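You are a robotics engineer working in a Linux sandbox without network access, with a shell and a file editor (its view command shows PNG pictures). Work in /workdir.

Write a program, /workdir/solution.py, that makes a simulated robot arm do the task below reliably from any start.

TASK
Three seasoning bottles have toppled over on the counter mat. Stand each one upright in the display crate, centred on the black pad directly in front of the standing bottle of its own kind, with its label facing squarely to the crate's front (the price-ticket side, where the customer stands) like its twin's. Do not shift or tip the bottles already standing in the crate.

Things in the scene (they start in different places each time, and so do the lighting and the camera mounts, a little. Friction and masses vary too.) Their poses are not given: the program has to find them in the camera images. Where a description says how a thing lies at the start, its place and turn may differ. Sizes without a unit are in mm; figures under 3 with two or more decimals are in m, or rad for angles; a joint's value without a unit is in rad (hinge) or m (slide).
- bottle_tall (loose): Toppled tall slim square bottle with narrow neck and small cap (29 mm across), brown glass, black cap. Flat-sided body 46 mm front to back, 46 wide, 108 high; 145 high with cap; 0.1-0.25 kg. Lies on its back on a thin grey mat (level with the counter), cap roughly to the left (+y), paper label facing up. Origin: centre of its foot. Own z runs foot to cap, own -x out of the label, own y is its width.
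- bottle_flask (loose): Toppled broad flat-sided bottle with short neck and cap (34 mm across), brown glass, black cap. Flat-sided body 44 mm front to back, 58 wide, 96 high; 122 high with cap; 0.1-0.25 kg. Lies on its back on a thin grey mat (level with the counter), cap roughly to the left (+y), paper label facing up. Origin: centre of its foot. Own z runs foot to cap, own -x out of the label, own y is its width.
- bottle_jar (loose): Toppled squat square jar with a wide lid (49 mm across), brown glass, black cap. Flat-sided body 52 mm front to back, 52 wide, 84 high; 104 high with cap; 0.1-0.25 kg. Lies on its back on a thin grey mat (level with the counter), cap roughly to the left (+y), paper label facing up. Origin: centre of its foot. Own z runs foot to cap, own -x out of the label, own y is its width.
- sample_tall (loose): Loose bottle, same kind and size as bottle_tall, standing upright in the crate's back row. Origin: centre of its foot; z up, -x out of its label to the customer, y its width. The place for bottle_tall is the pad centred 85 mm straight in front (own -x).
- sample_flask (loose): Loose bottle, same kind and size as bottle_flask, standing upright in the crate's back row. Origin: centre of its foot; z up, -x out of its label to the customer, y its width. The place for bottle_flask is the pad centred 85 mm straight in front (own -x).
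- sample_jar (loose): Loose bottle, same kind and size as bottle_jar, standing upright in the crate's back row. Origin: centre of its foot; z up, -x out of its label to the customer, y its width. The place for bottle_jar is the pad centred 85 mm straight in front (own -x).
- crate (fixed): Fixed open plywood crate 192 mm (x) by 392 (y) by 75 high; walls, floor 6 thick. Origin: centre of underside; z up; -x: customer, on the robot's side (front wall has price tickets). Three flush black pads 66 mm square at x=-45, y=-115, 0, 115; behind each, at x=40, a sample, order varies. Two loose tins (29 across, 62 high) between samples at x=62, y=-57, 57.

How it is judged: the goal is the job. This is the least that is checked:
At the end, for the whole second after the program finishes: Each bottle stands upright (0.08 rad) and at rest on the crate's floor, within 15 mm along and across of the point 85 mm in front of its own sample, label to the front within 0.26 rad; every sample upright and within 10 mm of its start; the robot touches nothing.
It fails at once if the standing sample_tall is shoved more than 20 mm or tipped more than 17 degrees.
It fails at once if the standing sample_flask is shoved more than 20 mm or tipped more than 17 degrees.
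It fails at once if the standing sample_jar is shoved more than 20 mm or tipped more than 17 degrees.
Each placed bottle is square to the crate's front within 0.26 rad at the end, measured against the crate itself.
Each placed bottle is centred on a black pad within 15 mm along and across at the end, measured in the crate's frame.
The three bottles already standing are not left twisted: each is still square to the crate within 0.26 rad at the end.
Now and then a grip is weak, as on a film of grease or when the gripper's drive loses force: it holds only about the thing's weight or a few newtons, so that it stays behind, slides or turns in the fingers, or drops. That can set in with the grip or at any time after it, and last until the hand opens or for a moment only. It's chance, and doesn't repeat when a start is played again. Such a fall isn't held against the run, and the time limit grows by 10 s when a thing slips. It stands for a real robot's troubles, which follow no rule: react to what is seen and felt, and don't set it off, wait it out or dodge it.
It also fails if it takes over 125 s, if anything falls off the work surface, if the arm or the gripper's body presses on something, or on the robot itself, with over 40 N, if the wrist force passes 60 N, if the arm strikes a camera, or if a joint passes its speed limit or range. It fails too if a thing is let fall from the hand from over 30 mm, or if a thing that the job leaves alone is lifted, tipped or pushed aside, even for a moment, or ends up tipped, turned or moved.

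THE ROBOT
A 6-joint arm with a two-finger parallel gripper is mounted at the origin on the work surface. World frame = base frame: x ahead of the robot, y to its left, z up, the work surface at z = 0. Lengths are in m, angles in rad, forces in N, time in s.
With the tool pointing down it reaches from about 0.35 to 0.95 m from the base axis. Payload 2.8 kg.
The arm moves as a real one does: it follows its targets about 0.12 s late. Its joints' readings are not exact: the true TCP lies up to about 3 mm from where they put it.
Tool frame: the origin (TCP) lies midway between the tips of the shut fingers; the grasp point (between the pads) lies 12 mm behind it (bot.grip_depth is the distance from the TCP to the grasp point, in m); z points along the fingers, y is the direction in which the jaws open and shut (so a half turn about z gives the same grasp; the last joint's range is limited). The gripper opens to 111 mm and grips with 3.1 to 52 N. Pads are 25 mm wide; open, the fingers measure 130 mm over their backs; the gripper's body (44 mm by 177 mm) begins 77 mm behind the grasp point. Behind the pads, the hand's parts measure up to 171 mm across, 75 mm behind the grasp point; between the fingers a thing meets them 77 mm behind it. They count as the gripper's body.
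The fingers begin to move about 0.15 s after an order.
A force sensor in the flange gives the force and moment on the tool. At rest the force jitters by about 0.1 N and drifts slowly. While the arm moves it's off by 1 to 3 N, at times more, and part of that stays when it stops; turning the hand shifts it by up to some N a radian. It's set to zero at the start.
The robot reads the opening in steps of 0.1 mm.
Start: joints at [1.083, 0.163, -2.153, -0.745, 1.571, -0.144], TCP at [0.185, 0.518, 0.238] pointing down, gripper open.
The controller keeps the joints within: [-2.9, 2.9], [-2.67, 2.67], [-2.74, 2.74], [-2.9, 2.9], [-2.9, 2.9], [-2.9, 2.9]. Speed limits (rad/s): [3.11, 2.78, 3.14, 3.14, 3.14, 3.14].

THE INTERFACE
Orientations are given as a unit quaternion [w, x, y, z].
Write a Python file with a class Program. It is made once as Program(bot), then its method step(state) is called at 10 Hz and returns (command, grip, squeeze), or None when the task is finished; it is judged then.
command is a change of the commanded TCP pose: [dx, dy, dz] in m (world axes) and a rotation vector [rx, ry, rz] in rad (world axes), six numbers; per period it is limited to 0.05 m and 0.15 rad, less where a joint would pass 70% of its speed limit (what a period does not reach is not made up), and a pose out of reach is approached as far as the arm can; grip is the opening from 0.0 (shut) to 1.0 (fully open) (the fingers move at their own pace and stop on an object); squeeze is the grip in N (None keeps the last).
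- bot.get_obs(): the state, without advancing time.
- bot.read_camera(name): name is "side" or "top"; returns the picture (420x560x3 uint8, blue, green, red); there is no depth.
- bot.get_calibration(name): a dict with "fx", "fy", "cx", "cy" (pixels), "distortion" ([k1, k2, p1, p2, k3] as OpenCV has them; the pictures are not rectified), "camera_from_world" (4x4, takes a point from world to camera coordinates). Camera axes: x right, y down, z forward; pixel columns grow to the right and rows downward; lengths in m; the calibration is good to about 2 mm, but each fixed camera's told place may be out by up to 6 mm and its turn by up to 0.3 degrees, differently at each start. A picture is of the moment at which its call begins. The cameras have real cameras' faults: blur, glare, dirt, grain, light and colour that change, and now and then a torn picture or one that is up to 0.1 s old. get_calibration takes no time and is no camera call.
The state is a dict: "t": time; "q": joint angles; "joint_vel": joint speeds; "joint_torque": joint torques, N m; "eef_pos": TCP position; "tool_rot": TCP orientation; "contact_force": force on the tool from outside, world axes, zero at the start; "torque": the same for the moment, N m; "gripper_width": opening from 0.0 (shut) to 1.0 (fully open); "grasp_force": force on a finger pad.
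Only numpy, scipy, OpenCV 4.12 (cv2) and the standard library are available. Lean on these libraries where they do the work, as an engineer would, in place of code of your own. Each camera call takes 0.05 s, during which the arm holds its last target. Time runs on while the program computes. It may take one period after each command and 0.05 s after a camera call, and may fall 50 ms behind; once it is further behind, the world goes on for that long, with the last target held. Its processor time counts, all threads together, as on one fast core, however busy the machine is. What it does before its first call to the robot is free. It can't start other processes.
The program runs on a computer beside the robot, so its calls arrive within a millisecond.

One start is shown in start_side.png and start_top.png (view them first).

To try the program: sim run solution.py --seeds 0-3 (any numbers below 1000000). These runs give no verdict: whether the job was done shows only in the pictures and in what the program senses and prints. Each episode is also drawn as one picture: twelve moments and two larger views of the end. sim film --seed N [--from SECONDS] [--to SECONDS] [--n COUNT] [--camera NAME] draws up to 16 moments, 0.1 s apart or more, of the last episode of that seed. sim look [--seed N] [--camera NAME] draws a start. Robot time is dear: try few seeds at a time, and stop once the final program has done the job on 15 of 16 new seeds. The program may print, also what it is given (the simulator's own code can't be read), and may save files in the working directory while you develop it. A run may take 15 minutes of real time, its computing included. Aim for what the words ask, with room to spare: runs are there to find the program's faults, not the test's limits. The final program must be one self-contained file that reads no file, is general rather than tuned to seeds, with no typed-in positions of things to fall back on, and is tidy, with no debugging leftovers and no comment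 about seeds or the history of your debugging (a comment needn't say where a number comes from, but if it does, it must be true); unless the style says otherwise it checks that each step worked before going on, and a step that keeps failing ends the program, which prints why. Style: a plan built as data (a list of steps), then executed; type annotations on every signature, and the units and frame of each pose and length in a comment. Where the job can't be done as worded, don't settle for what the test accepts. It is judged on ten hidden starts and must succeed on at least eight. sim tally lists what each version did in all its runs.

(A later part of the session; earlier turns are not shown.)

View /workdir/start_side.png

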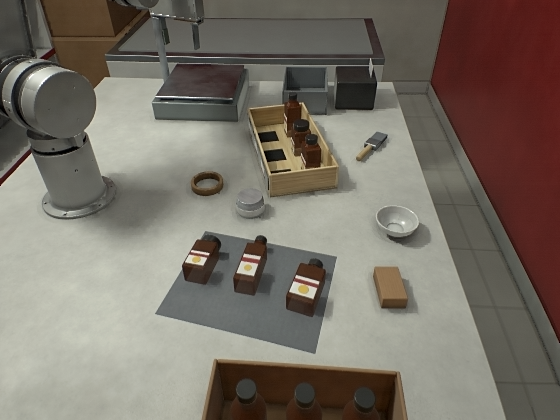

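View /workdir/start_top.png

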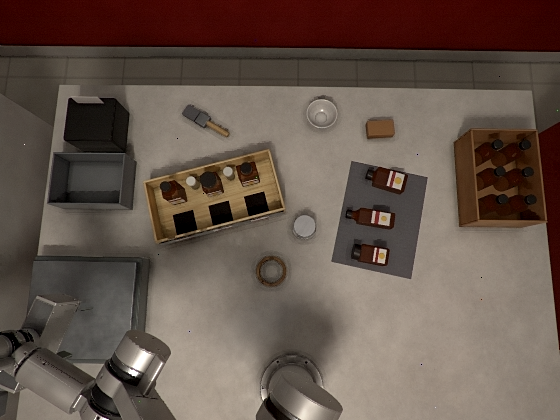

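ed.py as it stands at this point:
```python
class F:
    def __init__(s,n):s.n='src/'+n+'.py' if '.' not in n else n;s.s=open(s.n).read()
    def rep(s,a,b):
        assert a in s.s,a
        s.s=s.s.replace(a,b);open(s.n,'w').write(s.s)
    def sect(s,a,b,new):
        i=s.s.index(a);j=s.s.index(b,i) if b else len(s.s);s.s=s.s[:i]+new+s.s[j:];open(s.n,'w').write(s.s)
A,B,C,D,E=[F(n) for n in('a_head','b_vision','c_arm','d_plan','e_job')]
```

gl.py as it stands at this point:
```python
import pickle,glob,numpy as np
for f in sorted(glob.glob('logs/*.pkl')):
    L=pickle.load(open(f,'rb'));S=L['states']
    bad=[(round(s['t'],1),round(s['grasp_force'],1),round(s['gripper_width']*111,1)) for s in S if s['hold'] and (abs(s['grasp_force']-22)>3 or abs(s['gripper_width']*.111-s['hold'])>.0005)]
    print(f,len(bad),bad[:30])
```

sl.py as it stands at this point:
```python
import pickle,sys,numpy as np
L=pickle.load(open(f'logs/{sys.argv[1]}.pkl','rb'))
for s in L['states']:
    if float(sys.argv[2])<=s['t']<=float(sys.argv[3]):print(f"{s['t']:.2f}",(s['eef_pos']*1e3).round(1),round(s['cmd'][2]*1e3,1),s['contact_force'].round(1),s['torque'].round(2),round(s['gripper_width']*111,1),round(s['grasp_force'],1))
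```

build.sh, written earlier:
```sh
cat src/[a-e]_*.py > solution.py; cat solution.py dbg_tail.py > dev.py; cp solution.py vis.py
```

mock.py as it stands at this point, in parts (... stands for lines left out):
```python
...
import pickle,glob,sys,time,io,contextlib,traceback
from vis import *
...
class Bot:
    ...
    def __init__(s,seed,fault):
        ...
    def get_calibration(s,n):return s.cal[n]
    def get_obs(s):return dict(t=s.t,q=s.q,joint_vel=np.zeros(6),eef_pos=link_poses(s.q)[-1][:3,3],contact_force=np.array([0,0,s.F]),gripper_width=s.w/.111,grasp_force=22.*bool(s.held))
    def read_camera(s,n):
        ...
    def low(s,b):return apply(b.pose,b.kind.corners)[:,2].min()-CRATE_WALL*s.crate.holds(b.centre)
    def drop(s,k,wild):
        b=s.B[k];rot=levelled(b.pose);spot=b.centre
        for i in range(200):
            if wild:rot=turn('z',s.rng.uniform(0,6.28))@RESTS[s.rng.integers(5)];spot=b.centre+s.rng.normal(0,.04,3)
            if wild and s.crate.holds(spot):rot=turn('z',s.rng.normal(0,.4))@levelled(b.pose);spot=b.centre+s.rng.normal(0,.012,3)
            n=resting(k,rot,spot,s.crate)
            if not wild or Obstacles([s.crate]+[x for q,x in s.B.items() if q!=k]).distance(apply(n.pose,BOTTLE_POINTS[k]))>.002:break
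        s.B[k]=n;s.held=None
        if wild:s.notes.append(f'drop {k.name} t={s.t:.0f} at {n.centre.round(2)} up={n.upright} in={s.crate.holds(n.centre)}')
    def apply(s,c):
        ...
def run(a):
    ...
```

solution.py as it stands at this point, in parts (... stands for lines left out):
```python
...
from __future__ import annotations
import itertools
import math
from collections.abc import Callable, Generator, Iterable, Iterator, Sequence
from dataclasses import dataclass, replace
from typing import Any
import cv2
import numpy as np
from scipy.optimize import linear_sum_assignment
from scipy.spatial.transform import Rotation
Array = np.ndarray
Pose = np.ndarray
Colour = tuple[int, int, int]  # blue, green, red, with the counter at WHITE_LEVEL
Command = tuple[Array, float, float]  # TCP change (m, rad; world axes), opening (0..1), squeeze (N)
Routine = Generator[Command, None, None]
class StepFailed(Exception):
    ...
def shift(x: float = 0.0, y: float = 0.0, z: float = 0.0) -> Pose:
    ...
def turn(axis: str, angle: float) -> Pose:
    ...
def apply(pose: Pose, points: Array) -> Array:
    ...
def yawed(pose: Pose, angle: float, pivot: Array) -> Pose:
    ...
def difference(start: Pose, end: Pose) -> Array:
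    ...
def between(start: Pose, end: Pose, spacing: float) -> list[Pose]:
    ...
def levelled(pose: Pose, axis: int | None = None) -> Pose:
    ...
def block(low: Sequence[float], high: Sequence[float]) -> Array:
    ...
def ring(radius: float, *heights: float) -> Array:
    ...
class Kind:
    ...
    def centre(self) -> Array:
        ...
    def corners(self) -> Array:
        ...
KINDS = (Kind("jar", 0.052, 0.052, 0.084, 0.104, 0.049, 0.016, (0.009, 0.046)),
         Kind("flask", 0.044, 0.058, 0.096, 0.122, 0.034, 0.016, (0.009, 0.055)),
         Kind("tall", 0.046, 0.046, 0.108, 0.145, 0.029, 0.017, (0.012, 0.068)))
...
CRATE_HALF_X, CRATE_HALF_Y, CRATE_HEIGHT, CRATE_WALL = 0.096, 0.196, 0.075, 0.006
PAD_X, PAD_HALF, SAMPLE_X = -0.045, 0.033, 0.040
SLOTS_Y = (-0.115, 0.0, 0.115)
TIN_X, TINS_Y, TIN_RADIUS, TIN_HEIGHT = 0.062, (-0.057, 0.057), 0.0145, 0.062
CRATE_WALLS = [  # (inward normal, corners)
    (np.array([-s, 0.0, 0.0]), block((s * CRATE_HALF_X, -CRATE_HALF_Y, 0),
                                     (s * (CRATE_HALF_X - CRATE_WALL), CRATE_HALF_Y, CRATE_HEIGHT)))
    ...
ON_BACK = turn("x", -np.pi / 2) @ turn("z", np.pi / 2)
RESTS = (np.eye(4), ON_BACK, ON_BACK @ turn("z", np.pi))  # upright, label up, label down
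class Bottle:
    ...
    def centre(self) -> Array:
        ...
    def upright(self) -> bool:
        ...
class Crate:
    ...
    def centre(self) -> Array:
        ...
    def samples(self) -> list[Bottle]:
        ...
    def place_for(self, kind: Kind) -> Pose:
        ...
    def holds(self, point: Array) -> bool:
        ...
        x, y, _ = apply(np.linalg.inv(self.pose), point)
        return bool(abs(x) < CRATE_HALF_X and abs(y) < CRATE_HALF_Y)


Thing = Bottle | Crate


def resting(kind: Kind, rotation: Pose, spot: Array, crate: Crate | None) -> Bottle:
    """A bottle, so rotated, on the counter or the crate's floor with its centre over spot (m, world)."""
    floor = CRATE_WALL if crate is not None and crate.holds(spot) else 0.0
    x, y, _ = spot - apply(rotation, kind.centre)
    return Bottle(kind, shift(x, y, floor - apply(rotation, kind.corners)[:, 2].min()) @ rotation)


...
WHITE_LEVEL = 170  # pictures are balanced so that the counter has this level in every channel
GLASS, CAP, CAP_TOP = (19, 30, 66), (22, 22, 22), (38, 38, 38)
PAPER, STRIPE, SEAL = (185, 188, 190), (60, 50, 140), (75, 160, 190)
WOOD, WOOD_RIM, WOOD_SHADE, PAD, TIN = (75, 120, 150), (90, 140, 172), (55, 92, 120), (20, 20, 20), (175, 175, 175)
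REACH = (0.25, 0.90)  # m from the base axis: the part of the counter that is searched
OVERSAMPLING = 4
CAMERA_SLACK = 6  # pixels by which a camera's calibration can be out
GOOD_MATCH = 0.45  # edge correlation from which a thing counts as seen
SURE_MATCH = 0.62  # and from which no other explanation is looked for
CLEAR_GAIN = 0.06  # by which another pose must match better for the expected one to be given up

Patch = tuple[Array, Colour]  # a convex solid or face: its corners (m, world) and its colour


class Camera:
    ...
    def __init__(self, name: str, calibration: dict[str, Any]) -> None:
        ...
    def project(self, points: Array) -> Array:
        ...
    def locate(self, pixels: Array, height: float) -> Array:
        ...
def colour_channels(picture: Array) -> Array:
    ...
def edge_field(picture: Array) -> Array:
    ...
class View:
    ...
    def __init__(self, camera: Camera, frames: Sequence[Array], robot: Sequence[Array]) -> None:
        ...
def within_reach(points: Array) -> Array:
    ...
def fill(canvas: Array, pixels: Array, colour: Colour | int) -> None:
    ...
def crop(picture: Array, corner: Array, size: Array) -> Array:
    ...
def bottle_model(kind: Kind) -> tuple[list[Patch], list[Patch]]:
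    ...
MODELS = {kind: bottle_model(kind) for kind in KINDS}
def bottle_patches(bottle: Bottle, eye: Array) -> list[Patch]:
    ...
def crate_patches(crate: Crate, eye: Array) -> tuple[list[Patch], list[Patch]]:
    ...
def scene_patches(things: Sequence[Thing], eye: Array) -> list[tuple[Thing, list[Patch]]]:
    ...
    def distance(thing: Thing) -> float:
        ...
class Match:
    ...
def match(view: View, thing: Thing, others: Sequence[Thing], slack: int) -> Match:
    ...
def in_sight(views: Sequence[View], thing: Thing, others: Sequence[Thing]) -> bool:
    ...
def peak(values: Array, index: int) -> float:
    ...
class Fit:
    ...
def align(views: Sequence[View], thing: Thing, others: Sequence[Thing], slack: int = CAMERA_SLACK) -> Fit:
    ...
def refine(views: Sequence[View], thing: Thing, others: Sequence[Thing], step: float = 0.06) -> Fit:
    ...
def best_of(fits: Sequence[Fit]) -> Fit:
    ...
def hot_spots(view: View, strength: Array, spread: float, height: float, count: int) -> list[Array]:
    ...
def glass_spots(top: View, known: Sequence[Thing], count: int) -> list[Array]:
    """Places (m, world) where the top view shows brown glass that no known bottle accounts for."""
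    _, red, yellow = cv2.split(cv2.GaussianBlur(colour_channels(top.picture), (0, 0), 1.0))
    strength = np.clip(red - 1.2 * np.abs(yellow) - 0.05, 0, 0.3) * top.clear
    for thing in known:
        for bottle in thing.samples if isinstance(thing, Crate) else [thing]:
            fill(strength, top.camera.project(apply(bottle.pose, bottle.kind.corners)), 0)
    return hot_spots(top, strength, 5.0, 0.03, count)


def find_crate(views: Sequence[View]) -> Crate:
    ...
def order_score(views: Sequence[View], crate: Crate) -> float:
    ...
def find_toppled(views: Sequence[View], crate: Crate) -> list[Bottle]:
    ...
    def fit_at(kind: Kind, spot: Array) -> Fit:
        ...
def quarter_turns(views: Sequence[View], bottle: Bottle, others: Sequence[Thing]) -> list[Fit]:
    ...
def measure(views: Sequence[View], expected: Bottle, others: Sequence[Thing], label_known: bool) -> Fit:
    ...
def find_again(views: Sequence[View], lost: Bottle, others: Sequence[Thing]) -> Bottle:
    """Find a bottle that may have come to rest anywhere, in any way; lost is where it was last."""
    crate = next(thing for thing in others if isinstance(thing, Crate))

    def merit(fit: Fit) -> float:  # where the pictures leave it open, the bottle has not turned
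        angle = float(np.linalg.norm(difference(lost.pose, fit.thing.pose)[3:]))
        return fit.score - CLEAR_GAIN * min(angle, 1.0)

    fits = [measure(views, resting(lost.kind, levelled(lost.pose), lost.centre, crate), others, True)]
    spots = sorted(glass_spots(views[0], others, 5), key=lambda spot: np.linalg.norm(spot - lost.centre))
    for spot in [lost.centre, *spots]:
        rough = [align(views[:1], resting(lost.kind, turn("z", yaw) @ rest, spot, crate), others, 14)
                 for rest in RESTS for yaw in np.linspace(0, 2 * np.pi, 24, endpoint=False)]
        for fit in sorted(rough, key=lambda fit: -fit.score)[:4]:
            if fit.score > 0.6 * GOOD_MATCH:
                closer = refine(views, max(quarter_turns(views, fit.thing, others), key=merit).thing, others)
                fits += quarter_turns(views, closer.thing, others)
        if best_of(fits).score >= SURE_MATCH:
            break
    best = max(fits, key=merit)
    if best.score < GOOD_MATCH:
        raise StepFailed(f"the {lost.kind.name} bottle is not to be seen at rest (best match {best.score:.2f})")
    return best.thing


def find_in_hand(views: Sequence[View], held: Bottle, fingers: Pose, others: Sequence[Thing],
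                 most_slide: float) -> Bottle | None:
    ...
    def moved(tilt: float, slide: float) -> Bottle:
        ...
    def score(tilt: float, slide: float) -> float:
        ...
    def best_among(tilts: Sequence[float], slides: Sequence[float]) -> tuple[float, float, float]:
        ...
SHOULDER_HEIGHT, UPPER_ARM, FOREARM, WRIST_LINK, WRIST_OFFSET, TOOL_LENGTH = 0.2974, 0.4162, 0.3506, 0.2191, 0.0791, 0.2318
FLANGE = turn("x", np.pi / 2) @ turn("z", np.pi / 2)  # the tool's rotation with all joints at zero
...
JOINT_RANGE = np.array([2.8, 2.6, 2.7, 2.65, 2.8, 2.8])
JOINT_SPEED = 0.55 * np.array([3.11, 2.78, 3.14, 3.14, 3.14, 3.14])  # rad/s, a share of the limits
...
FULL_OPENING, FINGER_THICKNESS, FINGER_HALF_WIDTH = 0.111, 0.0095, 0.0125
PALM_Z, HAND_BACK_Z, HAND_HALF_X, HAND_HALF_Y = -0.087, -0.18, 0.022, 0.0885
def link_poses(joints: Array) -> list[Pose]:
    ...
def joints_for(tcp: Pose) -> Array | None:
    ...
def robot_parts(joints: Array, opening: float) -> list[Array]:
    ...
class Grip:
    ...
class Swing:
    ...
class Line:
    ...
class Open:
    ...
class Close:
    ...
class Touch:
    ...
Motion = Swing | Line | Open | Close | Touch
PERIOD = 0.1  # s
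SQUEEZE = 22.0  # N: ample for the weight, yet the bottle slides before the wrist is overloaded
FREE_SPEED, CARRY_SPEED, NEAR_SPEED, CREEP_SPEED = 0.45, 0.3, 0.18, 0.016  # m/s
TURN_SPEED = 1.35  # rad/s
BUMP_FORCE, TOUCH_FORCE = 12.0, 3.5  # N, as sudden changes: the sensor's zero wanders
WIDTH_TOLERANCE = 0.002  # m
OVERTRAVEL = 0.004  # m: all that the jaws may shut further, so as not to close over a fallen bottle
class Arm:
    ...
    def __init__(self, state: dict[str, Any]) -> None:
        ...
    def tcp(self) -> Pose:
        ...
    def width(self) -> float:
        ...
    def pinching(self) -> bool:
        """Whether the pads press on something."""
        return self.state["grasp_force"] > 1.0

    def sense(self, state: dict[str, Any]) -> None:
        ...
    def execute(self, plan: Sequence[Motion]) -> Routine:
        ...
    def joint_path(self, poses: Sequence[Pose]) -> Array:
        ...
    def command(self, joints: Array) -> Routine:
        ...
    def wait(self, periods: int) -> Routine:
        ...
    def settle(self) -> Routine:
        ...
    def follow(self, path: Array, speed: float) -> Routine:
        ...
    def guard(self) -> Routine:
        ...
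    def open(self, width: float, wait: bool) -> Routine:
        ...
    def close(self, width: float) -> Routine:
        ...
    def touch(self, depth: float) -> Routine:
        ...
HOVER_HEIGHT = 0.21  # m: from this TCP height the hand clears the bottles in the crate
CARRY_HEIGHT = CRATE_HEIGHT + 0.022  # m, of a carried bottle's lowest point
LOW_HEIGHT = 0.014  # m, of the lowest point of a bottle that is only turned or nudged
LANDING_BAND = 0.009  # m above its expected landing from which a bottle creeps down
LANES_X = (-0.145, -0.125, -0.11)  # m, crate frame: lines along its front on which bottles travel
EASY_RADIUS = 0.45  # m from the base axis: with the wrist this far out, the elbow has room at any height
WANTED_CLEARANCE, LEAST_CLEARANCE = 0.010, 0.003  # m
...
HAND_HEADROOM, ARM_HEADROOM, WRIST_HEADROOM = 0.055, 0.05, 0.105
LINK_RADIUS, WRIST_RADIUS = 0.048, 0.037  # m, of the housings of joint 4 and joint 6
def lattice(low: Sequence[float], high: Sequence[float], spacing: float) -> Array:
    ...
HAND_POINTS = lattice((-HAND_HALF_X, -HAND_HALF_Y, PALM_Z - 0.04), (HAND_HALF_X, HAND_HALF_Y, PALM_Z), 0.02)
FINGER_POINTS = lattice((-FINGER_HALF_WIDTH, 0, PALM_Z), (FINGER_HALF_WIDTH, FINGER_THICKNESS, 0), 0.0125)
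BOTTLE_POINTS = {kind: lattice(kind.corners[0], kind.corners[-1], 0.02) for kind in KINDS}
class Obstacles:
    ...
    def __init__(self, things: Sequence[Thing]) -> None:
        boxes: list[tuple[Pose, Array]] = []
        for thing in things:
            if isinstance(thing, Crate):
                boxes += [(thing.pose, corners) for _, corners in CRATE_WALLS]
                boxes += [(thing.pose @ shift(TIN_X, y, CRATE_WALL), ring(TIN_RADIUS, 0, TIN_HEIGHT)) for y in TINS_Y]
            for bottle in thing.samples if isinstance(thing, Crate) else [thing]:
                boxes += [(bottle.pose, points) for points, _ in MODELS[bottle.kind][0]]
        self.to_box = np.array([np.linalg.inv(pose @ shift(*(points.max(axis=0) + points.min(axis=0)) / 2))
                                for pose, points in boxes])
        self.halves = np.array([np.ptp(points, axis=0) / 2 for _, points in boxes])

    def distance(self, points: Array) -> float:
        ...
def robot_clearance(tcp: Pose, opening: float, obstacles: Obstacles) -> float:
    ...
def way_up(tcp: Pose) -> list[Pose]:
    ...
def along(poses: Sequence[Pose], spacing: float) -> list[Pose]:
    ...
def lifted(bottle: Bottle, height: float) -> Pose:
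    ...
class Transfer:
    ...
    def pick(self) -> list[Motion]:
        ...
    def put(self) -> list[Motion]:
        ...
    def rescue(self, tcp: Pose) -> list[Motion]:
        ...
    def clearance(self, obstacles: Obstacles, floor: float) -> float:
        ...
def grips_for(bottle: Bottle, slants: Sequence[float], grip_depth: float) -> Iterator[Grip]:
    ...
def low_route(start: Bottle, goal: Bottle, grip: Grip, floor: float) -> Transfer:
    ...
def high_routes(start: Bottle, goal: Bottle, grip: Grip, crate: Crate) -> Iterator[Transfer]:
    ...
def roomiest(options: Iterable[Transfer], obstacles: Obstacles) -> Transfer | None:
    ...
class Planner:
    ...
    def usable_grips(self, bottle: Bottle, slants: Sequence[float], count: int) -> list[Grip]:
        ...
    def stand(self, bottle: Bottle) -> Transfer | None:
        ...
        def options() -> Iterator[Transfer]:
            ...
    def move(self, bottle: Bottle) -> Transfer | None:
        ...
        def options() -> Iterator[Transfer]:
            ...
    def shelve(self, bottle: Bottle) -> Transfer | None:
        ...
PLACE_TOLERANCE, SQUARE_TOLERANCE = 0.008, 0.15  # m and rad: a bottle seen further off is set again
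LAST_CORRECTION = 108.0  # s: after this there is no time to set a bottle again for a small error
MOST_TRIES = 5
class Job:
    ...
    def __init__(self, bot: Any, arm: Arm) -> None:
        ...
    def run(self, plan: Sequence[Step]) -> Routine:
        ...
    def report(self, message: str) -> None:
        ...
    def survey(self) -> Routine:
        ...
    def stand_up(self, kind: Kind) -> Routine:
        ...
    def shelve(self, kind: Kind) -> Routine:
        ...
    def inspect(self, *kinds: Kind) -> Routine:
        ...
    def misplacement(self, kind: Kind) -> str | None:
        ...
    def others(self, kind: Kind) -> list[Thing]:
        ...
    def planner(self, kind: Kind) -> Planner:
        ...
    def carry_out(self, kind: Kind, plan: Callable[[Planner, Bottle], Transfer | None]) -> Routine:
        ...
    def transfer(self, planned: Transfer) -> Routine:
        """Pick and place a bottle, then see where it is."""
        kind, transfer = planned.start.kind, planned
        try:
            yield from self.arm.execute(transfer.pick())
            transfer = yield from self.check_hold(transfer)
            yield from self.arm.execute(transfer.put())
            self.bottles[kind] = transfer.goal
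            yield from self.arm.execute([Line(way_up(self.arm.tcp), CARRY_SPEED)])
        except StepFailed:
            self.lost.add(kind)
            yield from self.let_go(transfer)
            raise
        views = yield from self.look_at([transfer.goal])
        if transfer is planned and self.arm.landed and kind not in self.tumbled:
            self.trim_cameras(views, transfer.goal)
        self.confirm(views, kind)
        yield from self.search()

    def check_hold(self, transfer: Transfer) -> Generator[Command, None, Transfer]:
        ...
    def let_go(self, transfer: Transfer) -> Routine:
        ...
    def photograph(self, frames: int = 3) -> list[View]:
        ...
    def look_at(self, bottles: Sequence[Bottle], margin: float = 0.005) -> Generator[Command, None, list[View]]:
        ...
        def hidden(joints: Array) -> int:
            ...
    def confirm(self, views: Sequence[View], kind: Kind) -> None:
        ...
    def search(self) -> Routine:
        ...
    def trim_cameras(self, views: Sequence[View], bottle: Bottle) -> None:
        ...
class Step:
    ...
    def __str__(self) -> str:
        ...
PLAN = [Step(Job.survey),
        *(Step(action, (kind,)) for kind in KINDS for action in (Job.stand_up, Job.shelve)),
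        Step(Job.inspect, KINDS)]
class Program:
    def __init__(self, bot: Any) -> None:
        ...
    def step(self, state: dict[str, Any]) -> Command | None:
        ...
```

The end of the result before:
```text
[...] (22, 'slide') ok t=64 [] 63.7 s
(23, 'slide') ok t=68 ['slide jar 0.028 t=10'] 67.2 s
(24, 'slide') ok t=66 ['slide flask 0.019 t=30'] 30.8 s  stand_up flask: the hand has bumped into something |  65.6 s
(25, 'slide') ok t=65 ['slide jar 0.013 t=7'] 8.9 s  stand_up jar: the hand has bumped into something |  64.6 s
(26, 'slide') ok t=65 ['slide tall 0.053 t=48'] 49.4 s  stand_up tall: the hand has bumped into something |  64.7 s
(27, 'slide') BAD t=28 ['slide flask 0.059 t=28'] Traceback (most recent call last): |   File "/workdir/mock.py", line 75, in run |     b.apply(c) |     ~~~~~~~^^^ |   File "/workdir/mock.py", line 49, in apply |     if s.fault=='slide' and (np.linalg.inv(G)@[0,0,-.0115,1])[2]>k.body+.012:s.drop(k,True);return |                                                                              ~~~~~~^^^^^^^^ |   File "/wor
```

```bash
cd /workdir; export OMP_NUM_THREADS=1 OPENBLAS_NUM_THREADS=1; python3 - <<'EOF'
from ed import *
C.rep('''        """Whether the pads press on something."""
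        return self.state["grasp_force"] > 1.0''','''        """Whether something keeps the jaws from shutting as far as commanded."""
        return self.width > self.opening + 0.0007''')
M=F('mock.py');M.rep("@RESTS[s.rng.integers(5)]","@([np.eye(4)]+[ON_BACK@turn('z',j*np.pi/2) for j in range(4)])[s.rng.integers(5)]")
EOF
sh build.sh; python3 mock.py drop 0-79 > m.txt; grep -c ' ok ' m.txt; grep -e BAD -e HIT -e RELEASE m.txt | cut -c1-520; grep -o ' t=[0-9]* \[' m.txt | tr -dc '0-9\n' | sort -n | tail -8 | xargs
```

```text
78
(2, 'drop') ok t=90 ['drop flask t=28 at [ 0.43 -0.17  0.02] up=False in=False', 'HIT t=29.5'] 33.2 s  stand_up flask: the bottle has not stayed upright |  89.6 s
(6, 'drop') ok t=84 ['drop flask t=27 at [ 0.63 -0.17  0.03] up=False in=False', 'HIT t=29.1'] 32.5 s  stand_up flask: the bottle has not stayed upright |  84.0 s
(19, 'drop') ok t=92 ['drop flask t=31 at [ 0.67 -0.24  0.02] up=False in=False', 'HIT t=32.5'] 36.0 s  stand_up flask: the bottle has not stayed upright |  91.5 s
(33, 'drop') BAD t=95 ['drop flask t=38 at [ 0.56 -0.01  0.03] up=False in=False', 'HIT t=76.8'] 38.5 s  shelve flask: the bottle has slipped out of its grip |  59.6 s  shelve flask: the hand has bumped into something |  75.0 s  shelve flask: the bottle is 13 mm along, 16 mm across, 0.09 rad off its pad |  81.9 s  shelve flask: the bottle is -5 mm along, 13 mm across, 3.14 rad off its pad |  88.1 s  the flask bottle has moved in the fingers |  94.7 s  shelve flask: the bottle cannot be set down as planned |  94.7 s
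(34, 'drop') ok t=107 ['drop jar t=10 at [ 0.52 -0.22  0.03] up=False in=False', 'HIT t=11.0'] 14.7 s  stand_up jar: the bottle has not stayed upright | 106.2 s
(39, 'drop') ok t=106 ['drop tall t=53 at [ 0.54 -0.22  0.02] up=False in=False', 'HIT t=54.0'] 57.6 s  stand_up tall: the bottle has not stayed upright | 104.9 s
(40, 'drop') ok t=99 ['drop flask t=32 at [ 0.43 -0.24  0.02] up=False in=False', 'HIT t=33.0'] 39.9 s  shelve flask: the jaws have shut to 54 mm, not 58 mm |  98.5 s
(53, 'drop') ok t=71 ['drop flask t=30 at [ 0.55 -0.31  0.05] up=True in=False', 'HIT t=31.1'] 70.7 s
(62, 'drop') ok t=92 ['drop jar t=10 at [ 0.52 -0.25  0.03] up=False in=False', 'HIT t=10.1'] 13.8 s  stand_up jar: the bottle has not stayed upright |  91.3 s
(66, 'drop') ok t=100 ['drop tall t=51 at [ 0.37 -0.2   0.02] up=False in=False', 'HIT t=51.6'] 54.9 s  stand_up tall: the bottle has not stayed upright |  99.7 s
(68, 'drop') BAD t=74 ['drop tall t=62 at [0.46 0.18 0.02] up=False in=False'] 63.2 s  shelve tall: the bottle has slipped out of its grip |  64.9 s  shelve tall: the bottle cannot be gripped and moved without hitting something |  67.6 s  shelve tall: the bottle cannot be gripped and moved without hitting something |  69.7 s  shelve tall: the bottle cannot be gripped and moved without hitting something |  71.5 s  shelve tall: the bottle cannot be gripped and moved without hitting something |  71.5 s  giving up, as 
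(75, 'drop') ok t=95 ['drop tall t=54 at [ 0.45 -0.27  0.02] up=False in=False', 'HIT t=55.8'] 59.4 s  stand_up tall: the bottle has not stayed upright |  94.5 s
102 103 104 105 106 107 108 111
```

```bash
cd /workdir; cat > inj_tail.py <<'E'
_Q=Program
class Program(_Q):
    def __init__(self,bot):
        super().__init__(bot);self.k=KINDS[CASE[0]];self.n=0;self.t0=None;self.left=2
        self.commands=self.job.run([Step(Job.survey),Step(Job.stand_up,(self.k,)),Step(Job.shelve,(self.k,))])
    def step(self,s):
        c=super().step(s)
        if self.arm.holding and self.t0 is None:self.n+=1;self.t0=0
        if not self.arm.holding:self.t0=None
        else:self.t0+=1
        if c and self.left and (self.left==1 or self.n==CASE[1] and self.t0 and self.t0>=CASE[2]):
            self.left-=1;_ev('INJECT',s['eef_pos'].round(3));return c[0],c[1]+.1,c[2]
        return c
E
rm logs/*; i=0; for c in "2,2,14" "1,1,9" "0,2,18" "1,2,36"; do (cat dev.py; echo "CASE=($c)"; cat inj_tail.py) > inj$i.py; sim run inj$i.py --seeds $((8+i)) & i=$((i+1)); done; wait; tail -n 40 logs/*.txt | cut -c1-200; python3 gl.py
```

```text
seed 9: ran (39.32 s, 4.22 s of it while the program computed)
  peaks (forces smoothed over 0.04 s; joint_speed as a share of its limit): {'wrist_N': 26.82, 'joint_speed': 0.54}
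  printed:
    log logs/49035
      9.6 s  stand_up flask: the bottle has slipped out of its grip
     37.6 s  all three bottles stand on their pads
    flask [-0.22 -0.07  0.  ] 
seed 11: ran (34.34 s, 3.84 s of it while the program computed)
  peaks (forces smoothed over 0.04 s; joint_speed as a share of its limit): {'wrist_N': 26.85, 'joint_speed': 0.52}
  printed:
    log logs/86250
     21.6 s  shelve flask: the bottle has slipped out of its grip
     32.7 s  all three bottles stand on their pads
    flask [4.19 6.44 0.01] 
seed 9 drawn, picture: /workdir/pics/film_38_9.png
1 run
seed 11 drawn, picture: /workdir/pics/film_40_11.png
1 run
seed 10: ran (55.0 s, 3.1 s of it while the program computed)
  peaks (forces smoothed over 0.04 s; joint_speed as a share of its limit): {'wrist_N': 25.34, 'joint_speed': 0.53}
  printed:
    log logs/30708
     19.1 s  shelve jar: the bottle has slipped out of its grip
     53.3 s  all three bottles stand on their pads
    jar [2.41 0.15 0.  ] 
seed 10 drawn, picture: /workdir/pics/film_39_10.png
1 run
seed 8: ran (70.31 s, 13.81 s of it while the program computed)
  peaks (forces smoothed over 0.04 s; joint_speed as a share of its limit): {'wrist_N': 27.1, 'joint_speed': 0.54}
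  printed:
    log logs/68991
     16.9 s  shelve tall: the bottle has slipped out of its grip
     31.0 s  shelve tall: the bottle has slipped out of its grip
     68.5 s  all three bottles stand on their pads
    tall [ 1.26 -1.98  0.  ] 
seed 8 drawn, picture: /workdir/pics/film_37_8.png
1 run
==> logs/30708.txt <==
0.1 transfer jar [ 0.645 -0.252  0.026] [ 0.645 -0.251  0.042] slant 0.7
8.5 inhand None [(0.74, [2.0, -0.2], 0.74), (0.0, [0.0, 0.0], 0.0)] 0.03
9.9 touch True 4.0 [-2.0, -2.4, -2.5, -2.2, -2.3, -1.2, 27.2, 25.0]
12.8 trim [[1.0, 0.2], [-0.4, -1.6]] crate moved [ 1.2 -0.8]
12.8 confirm jar [(0.67, [0.1, 0.0], 1.0), (0.74, [-0.1, -0.4], 1.0)] moved [-0.28  0.54  0.  ]   
12.8 transfer jar [ 0.645 -0.251  0.042] [0.565 0.102 0.048] slant 0.0
18.5 INJECT [ 0.489 -0.011  0.137]
18.6 INJECT [0.479 0.013 0.137]
20.7 confirm flask [(0.9, [0.2, -0.0], 1.0), (0.78, [0.0, -0.3], 1.0)] moved [-0.13 -0.01 -0.  ]   
20.7 confirm tall [(0.9, [0.1, -0.2], 1.0), (0.77, [-0.2, -0.3], 1.0)] moved [-0.09 -0.05 -0.  ]   
20.7 found jar [0.457 0.138 0.026] [[0.99, 0.0, -0.12], [0.12, 0.0, 0.99], [0.0, -1.0, 0.0]] 0.72 1.16
20.7 transfer jar [0.457 0.138 0.026] [ 0.645 -0.252  0.026] slant 0.0
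28.3 inhand None [(0.74, [1.3, 0.3], 0.21), (0.77, [0.0, -2.6], 0.86)] 0.07
30.3 touch True 8.4 [-1.9, -2.2, -1.8, -1.9, -1.2, -1.8, 13.2, 17.0]
32.3 confirm jar [(0.79, [-0.4, 0.5], 1.0), (0.78, [-0.4, -0.7], 1.0)] moved [-1.41  1.18 -0.  ]   
32.3 transfer jar [ 0.644 -0.251  0.026] [ 0.644 -0.25   0.042] slant 0.7
37.7 inhand None [(0.79, [-0.7, -0.3], 0.68), (0.72, [-0.5, -1.7], 0.23)] 0.04
39.2 touch True 5.3 [-1.2, -1.1, -1.4, -1.5, -1.0, -0.8, 20.6, 22.2]
42.1 confirm jar [(0.82, [0.2, 0.1], 1.0), (0.81, [0.0, -0.4], 1.0)] moved [-0.2  0.3  0. ]   
42.1 transfer jar [ 0.644 -0.25   0.042] [0.565 0.102 0.048] slant 0.0
48.2 inhand None [(0.81, [0.2, -0.9], 0.5)] 0.06
51.1 touch True 8.3 [-2.1, -1.2, -1.4, -2.0, -2.0, -1.8, 17.2, 20.6]
53.3 confirm jar [(0.7, [-0.0, -0.9], 1.0), (0.66, [0.6, -0.4], 0.76)] moved [2.38 0.44 0.  ] PAD [2.41 0.15 0.  ] 

==> logs/49035.txt <==
0.1 transfer flask [ 0.509 -0.282  0.022] [ 0.509 -0.281  0.048] slant 0.6
9.0 INJECT [ 0.511 -0.281  0.067]
9.1 INJECT [ 0.511 -0.281  0.067]
12.1 confirm jar [(0.84, [-0.6, -1.8], 1.0), (0.77, [-1.9, 0.0], 1.0)] moved [0.11 0.05 0.  ]   
12.1 confirm tall [(0.89, [-0.1, -2.0], 1.0), (0.86, [-1.5, -0.1], 1.0)] moved [0.3  0.13 0.  ]   
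12.1 found flask [ 0.501 -0.258  0.022] [[0.0, -0.94, -0.35], [-0.0, -0.35, 0.94], [-1.0, 0.0, -0.0]] 0.84 1.46
12.1 transfer flask [ 0.501 -0.258  0.022] [ 0.5   -0.256  0.048] slant 0.6
20.9 inhand None [(0.63, [0.5, -2.4], 0.89), (0.0, [0.0, 0.0], 0.0)] 0.05
22.3 touch True 4.1 [-3.1, -2.8, -2.7, -2.7, -2.2, -2.0, 26.2, 24.1]
25.0 confirm flask [(0.6, [0.0, -2.0], 1.0), (0.7, [-1.8, -0.1], 1.0)] moved [-1.74 -0.42  0.  ]   
25.0 transfer flask [ 0.498 -0.257  0.048] [0.541 0.248 0.054] slant 0.0
32.6 inhand None [(0.7, [-2.3, -0.2], 0.47)] 0.06
35.5 touch True 7.6 [-2.4, -2.6, -2.2, -2.2, -1.8, -2.0, 15.5, 22.1]
37.6 confirm flask [(0.57, [0.0, -2.3], 1.0), (0.59, [-2.1, -0.4], 1.0)] moved [-0.19 -0.13  0.  ] PAD [-0.22 -0.07  0.  ] 

==> logs/68991.txt <==
0.1 transfer tall [ 0.432 -0.233  0.023] [ 0.432 -0.232  0.054] slant 0.7
8.3 inhand None [(0.7, [2.0, -0.1], 0.84), (0.73, [-1.2, 1.0], 0.4)] 0.06
10.1 touch True 11.7 [-7.5, -7.7, -7.5, -6.4, -6.4, -7.1, 17.1, 17.3]
11.6 trim [[0.7, 0.4], [-0.9, 1.5]] crate moved [2.2 3.8]
11.6 confirm tall [(0.61, [0.1, 0.0], 1.0), (0.75, [-0.3, 0.3], 1.0)] moved [-0.46 -0.86  0.  ]   
11.6 transfer tall [ 0.432 -0.233  0.054] [0.58  0.223 0.06 ] slant 0.0
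16.3 INJECT [ 0.501 -0.079  0.171]
16.4 INJECT [ 0.511 -0.057  0.171]
18.3 confirm jar [(0.8, [-0.2, -0.1], 1.0), (0.87, [-0.1, 0.2], 1.0)] moved [-0.09 -0.09  0.  ]   
18.3 confirm flask [(0.83, [-0.2, -0.2], 1.0), (0.86, [-0.0, 0.2], 1.0)] moved [ 0.14 -0.05 -0.  ]   
18.3 found tall [ 0.613 -0.072  0.023] [[0.0, 0.63, 0.77], [0.0, -0.77, 0.63], [1.0, 0.0, -0.0]] 0.61 6.87
18.3 transfer tall [ 0.613 -0.072  0.023] [ 0.432 -0.233  0.023] slant 0.0
33.4 confirm jar [(0.8, [-0.2, -0.1], 1.0), (0.87, [-0.1, 0.2], 1.0)] moved [ 0.02 -0.    0.  ]   
33.4 confirm flask [(0.83, [-0.2, -0.2], 1.0), (0.86, [-0.1, 0.1], 1.0)] moved [0.01 0.01 0.  ]   
33.4 found tall [ 0.617 -0.075  0.023] [[0.0, 0.63, 0.77], [-0.0, -0.77, 0.63], [1.0, -0.0, -0.0]] 0.61 7.68
33.4 transfer tall [ 0.617 -0.075  0.023] [ 0.432 -0.233  0.023] slant 0.0
44.0 inhand None [(0.7, [-0.4, -1.5], 0.39), (0.6, [1.4, -1.3], 0.71)] 0.08
46.1 touch True 9.9 [-1.6, -1.8, -1.1, -1.6, -1.0, -1.2, 15.2, 26.1]
48.5 confirm tall [(0.48, [-0.5, -0.7], 1.0), (0.71, [0.4, 0.3], 1.0)] moved [ 0.74 -0.22 -0.01]   
48.5 transfer tall [ 0.433 -0.233  0.023] [ 0.433 -0.233  0.054] slant 0.7
54.1 inhand None [(0.7, [1.4, -0.6], 0.82), (0.64, [-0.2, 0.8], 0.42)] 0.04
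55.8 touch True 10.1 [2.6, 2.6, 2.7, 3.0, 2.8, 2.4, 14.6, 26.5]
57.3 confirm tall [(0.69, [0.3, -0.1], 1.0), (0.56, [0.0, 1.3], 1.0)] moved [ 0.49 -1.78  0.  ]   
57.3 transfer tall [ 0.434 -0.234  0.054] [0.58  0.223 0.06 ] slant 0.0
63.6 inhand None [(0.72, [-0.2, 0.8], 0.56)] 0.06
66.5 touch True 7.8 [-1.3, -0.8, -1.0, -1.5, -1.9, -1.5, 12.7, 18.4]
68.5 confirm tall [(0.68, [0.4, -0.7], 1.0), (0.66, [0.1, 0.2], 0.99)] moved [ 1.78 -1.53  0.  ] PAD [ 1.26 -1.98  0.  ] 

==> logs/86250.txt <==
0.1 transfer flask [ 0.364 -0.269  0.022] [ 0.364 -0.268  0.048] slant 0.7
9.6 inhand None [(0.77, [1.0, 1.9], 0.86), (0.63, [0.6, 1.9], 0.41)] 0.04
10.7 touch True -0.8 [-3.3, -4.2, -3.3, -3.4, -0.5, -3.4, 13.3, 21.4]
13.4 trim [[2.2, 1.7], [-0.6, 1.3]] crate moved [4.2 7.2]
13.4 confirm flask [(0.66, [0.5, 0.4], 1.0), (0.77, [-0.6, 0.1], 1.0)] moved [-1.13 -0.91  0.  ]   
13.4 transfer flask [ 0.363 -0.269  0.048] [0.513 0.104 0.054] slant 0.0
19.7 inhand None [(0.86, [-1.9, -2.1], 0.47)] 0.07
21.0 INJECT [0.512 0.105 0.142]
21.1 INJECT [0.516 0.105 0.139]
23.3 confirm jar [(0.82, [0.1, 0.1], 1.0), (0.87, [0.2, 0.0], 1.0)] moved [ 0.06 -0.12 -0.  ]   
23.3 confirm tall [(0.85, [0.0, 0.4], 1.0), (0.9, [0.2, 0.0], 1.0)] moved [ 0.17 -0.1   0.  ]   
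23.3 found flask [0.536 0.118 0.054] [[0.85, 0.53, 0.0], [-0.53, 0.85, 0.0], [0.0, 0.0, 1.0]] 0.71 2.02
23.3 transfer flask [0.536 0.118 0.054] [0.513 0.104 0.054] slant 0.0
28.9 inhand None [(0.0, [0.0, 0.0], 0.0), (0.52, [1.3, -0.7], 0.27)] 0.05
30.6 touch True 9.3 [-0.2, 0.2, -0.3, -0.8, -0.5, -0.3, 23.8, 23.4]
32.7 confirm flask [(0.76, [-1.5, -1.0], 1.0), (0.63, [1.6, -1.4], 0.77)] moved [3.6  6.79 0.01] PAD [4.19 6.44 0.01] 
logs/30708.pkl 5 [(18.7, 0.0, 54.6), (18.8, 0.0, 58.5), (18.9, 0.0, 56.3), (19.0, 0.0, 49.3), (19.1, 0.0, 48.1)]
logs/49035.pkl 5 [(9.2, 0.0, 60.6), (9.3, 0.0, 64.5), (9.4, 0.0, 62.4), (9.5, 0.0, 55.3), (9.6, 0.0, 54.2)]
logs/68991.pkl 13 [(16.5, 0.0, 48.5), (16.6, 0.4, 52.6), (16.7, 0.0, 50.4), (16.8, 0.0, 43.4), (16.9, 0.0, 42.2), (30.3, 6.0, 46.0), (30.4, 5.2, 46.0), (30.5, 5.2, 46.0), (30.6, 0.0, 43.4), (30.7, 0.0, 42.2), (30.8, 0.0, 42.1), (30.9, 0.0, 42.1), (31.0, 0.0, 42.1)]
logs/86250.pkl 6 [(9.6, 12.7, 57.9), (21.2, 0.0, 60.6), (21.3, 0.0, 64.5), (21.4, 0.0, 62.4), (21.5, 0.0, 55.3), (21.6, 0.0, 54.2)]
```

View /workdir/pics/film_37_8.png

View /workdir/pics/film_39_10.png

```bash
cd /workdir; python3 sl.py 68991 29.5 31.2; python3 sl.py 86250 9.2 11.5
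```

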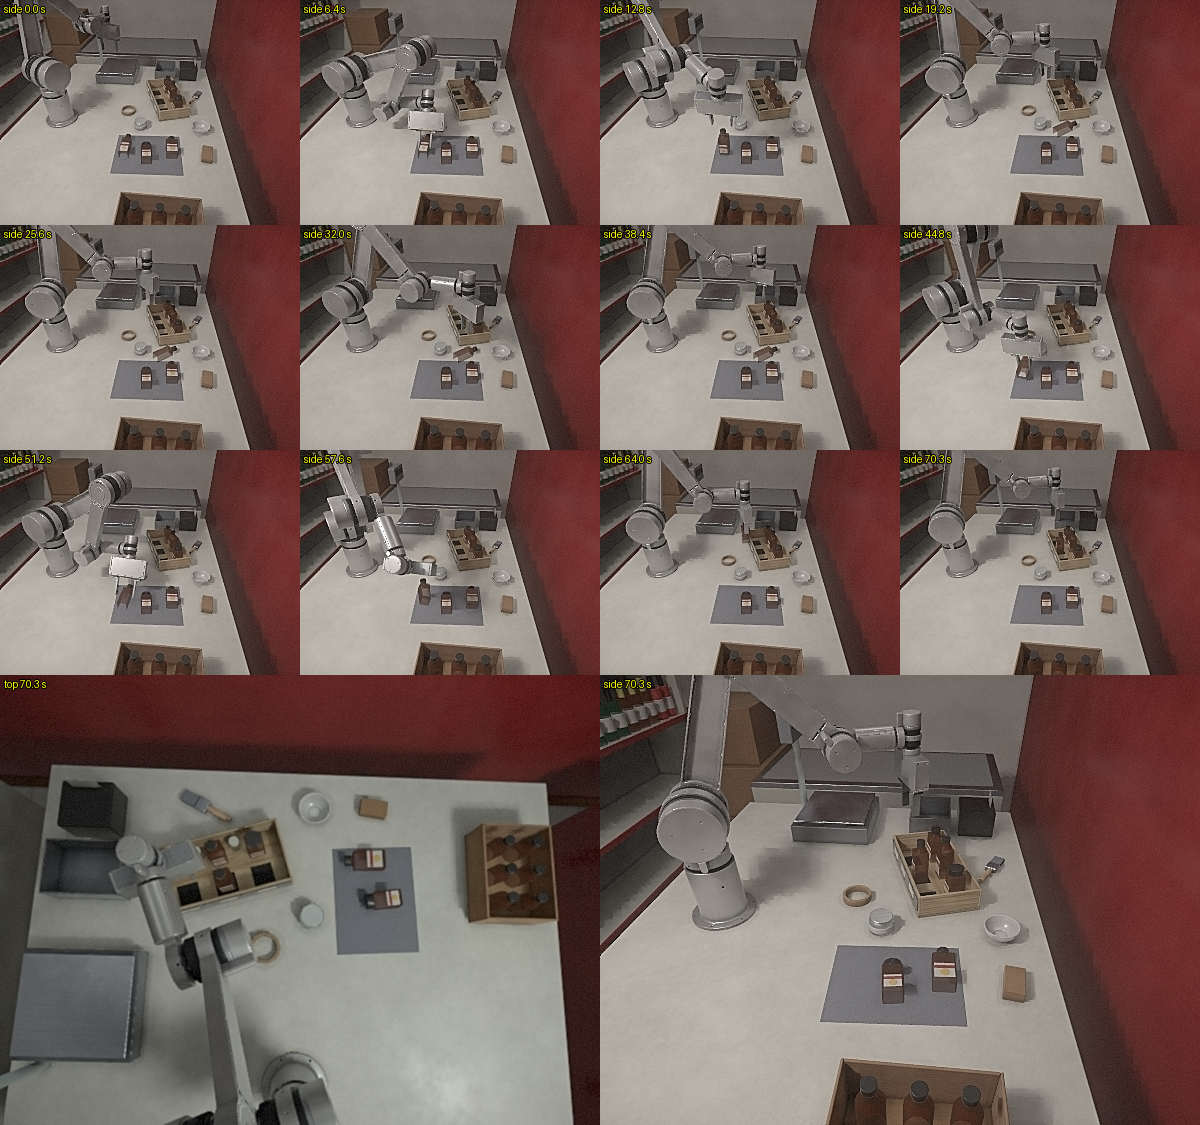

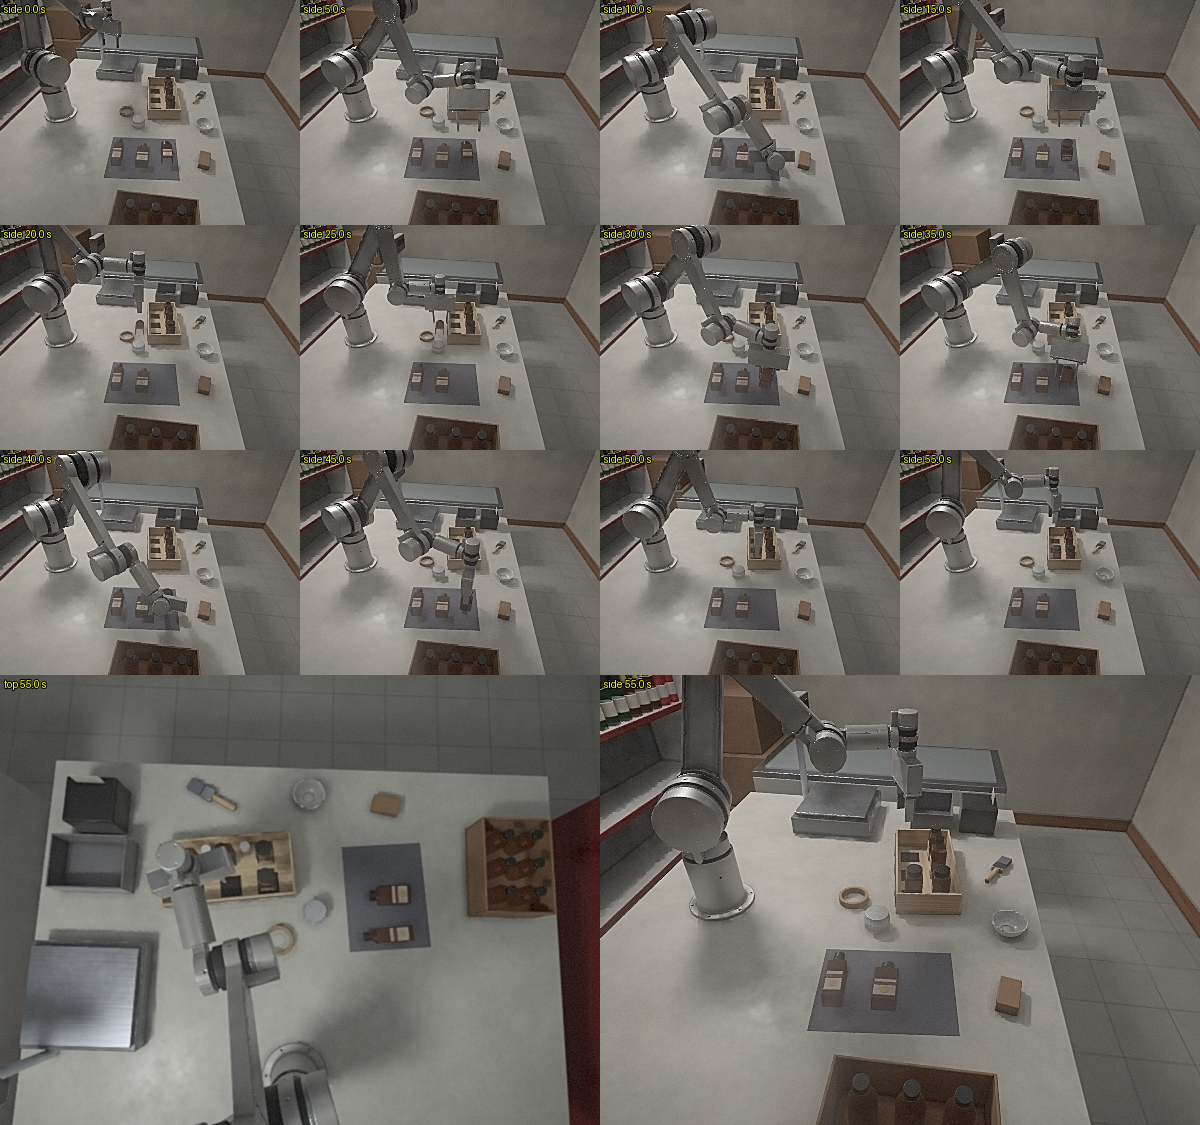

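```text
29.54 [617.8 -64.3  15. ] 16.5 [ 9.3  8.4 -0.3] [ 0.01 -0.    0.13] 77.9 0.0
29.64 [618.5 -65.3  15.7] 16.5 [9.9 7.6 0.2] [-0.01 -0.01  0.12] 77.9 0.0
29.74 [618.6 -65.7  15.8] 16.5 [9.8 8.4 0. ] [ 0.   -0.01  0.13] 77.9 0.0
29.84 [618.6 -65.8  15.9] 16.5 [ 9.6  8.2 -0.2] [ 0.   -0.    0.14] 75.3 0.0
29.94 [618.7 -65.8  16. ] 16.5 [9.4 8.2 0. ] [ 0.   -0.    0.13] 64.7 0.0
30.04 [618.7 -65.9  16. ] 16.5 [9.6 7.9 0. ] [-0.   -0.    0.13] 52.6 0.0
30.14 [618.7 -65.9  16. ] 16.5 [9.4 7.5 0.3] [-0.08 -0.05  0.13] 46.0 22.0
30.24 [618.7 -65.9  16. ] 16.5 [9.6 7.6 0.2] [-0.07 -0.05  0.12] 46.0 22.0
30.34 [618.9 -65.9  16.4] 21.3 [ 9.   8.7 -0.5] [0.07 0.05 0.14] 46.0 6.0
30.44 [620.4 -66.3  21.5] 35.5 [ 9.6  9.1 -1.3] [0.08 0.08 0.13] 46.0 5.2
30.54 [621.1 -66.4  34. ] 59.2 [ 9.5  8.9 -2.8] [0.07 0.08 0.13] 46.0 5.2
30.64 [623.  -67.   57.3] 85.0 [10.8  8.5 -0.3] [ 0.02 -0.03  0.15] 43.4 0.0
30.74 [625.8 -68.9  84.1] 62.4 [10.   8.4  2.6] [-0.03 -0.01  0.14] 42.2 0.0
30.84 [626.1 -69.2  80.5] 62.4 [10.1  9.5  0.9] [-0.01 -0.02  0.15] 42.1 0.0
30.94 [620.3 -67.8  61.5] 62.4 [10.1  8.9 -0.8] [0.01 0.01 0.14] 42.1 0.0
31.04 [618.8 -67.4  56.2] 62.4 [ 9.2  8.6 -0.9] [0.01 0.02 0.13] 42.1 0.0
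31.14 [619.2 -67.5  56.7] 65.1 [ 9.5  8.4 -0.6] [0.01 0.01 0.13] 42.1 0.0
9.25 [ 367.1 -269.3   69.7] 66.0 [-0.8 -3.6 -4.4] [-0.64  0.14  0.01] 57.9 22.0
9.35 [ 366.5 -268.9   69.3] 66.2 [-0.3 -2.9 -4.5] [-0.68  0.16  0.  ] 57.9 22.0
9.45 [ 366.2 -268.4   69.1] 66.2 [-0.6 -2.8 -4.2] [-0.69  0.16  0.01] 57.9 22.0
9.55 [ 366.  -267.2   68.9] 66.2 [-0.7 -3.  -4.5] [-0.63  0.14  0.01] 57.9 12.7
9.75 [ 365.6 -266.    67.9] 66.2 [-0.8 -2.2 -3.5] [-0.69  0.16  0.01] 57.9 22.0
9.85 [ 365.4 -265.6   67.2] 64.8 [-0.7 -2.9 -3.2] [-0.67  0.14  0.01] 57.9 22.0
9.95 [ 365.  -264.9   65.8] 61.9 [-1.6 -3.6 -3.3] [-0.67  0.14  0.01] 57.9 22.0
10.05 [ 364.6 -264.2   63.1] 59.0 [-0.7 -2.8 -4.2] [-0.67  0.15  0.02] 57.9 22.0
10.15 [ 365.3 -265.4   60.2] 57.6 [ 0.1 -3.2 -3.3] [-0.69  0.16  0.  ] 57.9 22.0
10.25 [ 365.6 -265.9   58.4] 57.6 [ 0.  -3.4 -3.4] [-0.69  0.16  0.01] 57.9 22.0
10.35 [ 365.8 -266.2   58.2] 57.6 [-0.5 -1.9 -0.5] [0.   0.19 0.18] 57.9 22.0
10.45 [ 366.1 -266.7   58.3] 56.0 [-0.3 -2.4 -3.4] [-0.48  0.16  0.05] 57.9 22.0
10.55 [ 366.5 -267.5   58.1] 54.4 [-5.3 -5.2 13.3] [1.82 0.52 0.78] 57.9 22.0
10.65 [ 366.8 -268.1   57.5] 58.4 [-9.3 -9.3 21.4] [2.39 0.75 1.17] 57.9 22.0
10.75 [ 366.8 -268.1   57.5] 58.4 [-9.2 -9.2 21.4] [2.42 0.76 1.18] 57.9 22.0
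10.85 [ 366.7 -267.9   57.4] 58.4 [-0.2 -4.5 -2.2] [-0.49  0.06 -0.04] 60.6 0.0
10.95 [ 366.5 -267.5   57.3] 58.4 [-0.3 -3.8 -2.6] [-0.48  0.09 -0.  ] 71.3 0.0
11.05 [ 365.9 -266.4   57.1] 58.4 [-0.3 -4.2 -2.8] [-0.48  0.11  0.01] 83.4 0.0
11.15 [ 365.4 -265.5   57.4] 58.4 [-0.6 -3.2 -3.6] [-0.49  0.1   0.02] 89.2 0.0
11.25 [ 365.3 -265.2   58.4] 62.6 [-0.1 -4.  -3.8] [-0.5   0.11  0.  ] 89.9 0.0
11.35 [ 364.3 -263.4   62. ] 75.1 [ 0.3 -3.3 -3.9] [-0.53  0.11 -0.  ] 90.0 0.0
11.45 [ 362.6 -260.2   71.9] 96.1 [-0.9 -3.2 -4.6] [-0.53  0.13  0.03] 90.0 0.0
```

```bash
cd /workdir; export OMP_NUM_THREADS=1 OPENBLAS_NUM_THREADS=1; python3 - <<'EOF'
from ed import *
B.rep("SURE_MATCH = 0.62  # and from which no other explanation is looked for","SURE_MATCH = 0.56  # and from which it is not looked for elsewhere")
B.sect("    fits = [measure(views, resting(lost.kind","    best = max(fits, key=merit)",'''    def vacant(fit: Fit) -> bool:
        return all(np.linalg.norm((fit.thing.centre - b.centre)[:2]) > 0.04 for b in bottles_among(others))

    fits = [measure(views, resting(lost.kind, levelled(lost.pose), lost.centre, crate), others, True)]
    spots = sorted([*glass_spots(views[0], others, 5)], key=lambda spot: np.linalg.norm(spot - lost.centre))
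    for spot in [lost.centre, *spots] if crate.holds(lost.centre) else [*spots, lost.centre]:
        rough = [align(views[:1], resting(lost.kind, turn("z", yaw) @ rest, spot, crate),
                       others if crate.holds(spot) else [], 14)
                 for rest in RESTS for yaw in np.linspace(0, 2 * np.pi, 24, endpoint=False)]
        for fit in sorted(filter(vacant, rough), key=lambda fit: -fit.score)[:3]:
            if fit.score > 0.7 * GOOD_MATCH:
                closer = refine(views, max(quarter_turns(views, fit.thing, others), key=merit).thing, others)
                fits += filter(vacant, quarter_turns(views, closer.thing, others))
        if best_of(fits).score >= SURE_MATCH:
            break
''')
B.rep("sorted([*glass_spots(views[0], others, 5)],","sorted(glass_spots(views[0], others, 5),")
B.rep("""    for thing in known:
        for bottle in thing.samples if isinstance(thing, Crate) else [thing]:
            fill(strength, top.camera.project(apply(bottle.pose, bottle.kind.corners)), 0)
""","""    for bottle in bottles_among(known):
        fill(strength, top.camera.project(apply(bottle.pose, bottle.kind.corners)), 0)
""")
A.rep("def resting(",'''def bottles_among(things: Sequence[Thing]) -> list[Bottle]:
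    """The bottles among the things, a crate's samples included."""
    return [bottle for thing in things for bottle in (thing.samples if isinstance(thing, Crate) else [thing])]


def resting(''')
D.rep("""        boxes: list[tuple[Pose, Array]] = []
""","""        boxes = [(b.pose, points) for b in bottles_among(things) for points, _ in MODELS[b.kind][0]]
""")
D.rep("""            for bottle in thing.samples if isinstance(thing, Crate) else [thing]:
                boxes += [(bottle.pose, points) for points, _ in MODELS[bottle.kind][0]]
""","")
E.rep(" and kind not in self.tumbled:\n            self.trim",":\n            self.trim")
EOF
sh build.sh; wc -l solution.py; awk 'length>120{print FILENAME": "FNR": "length}' src/*.py; cat solution.py | sed -n '1,330p'
```

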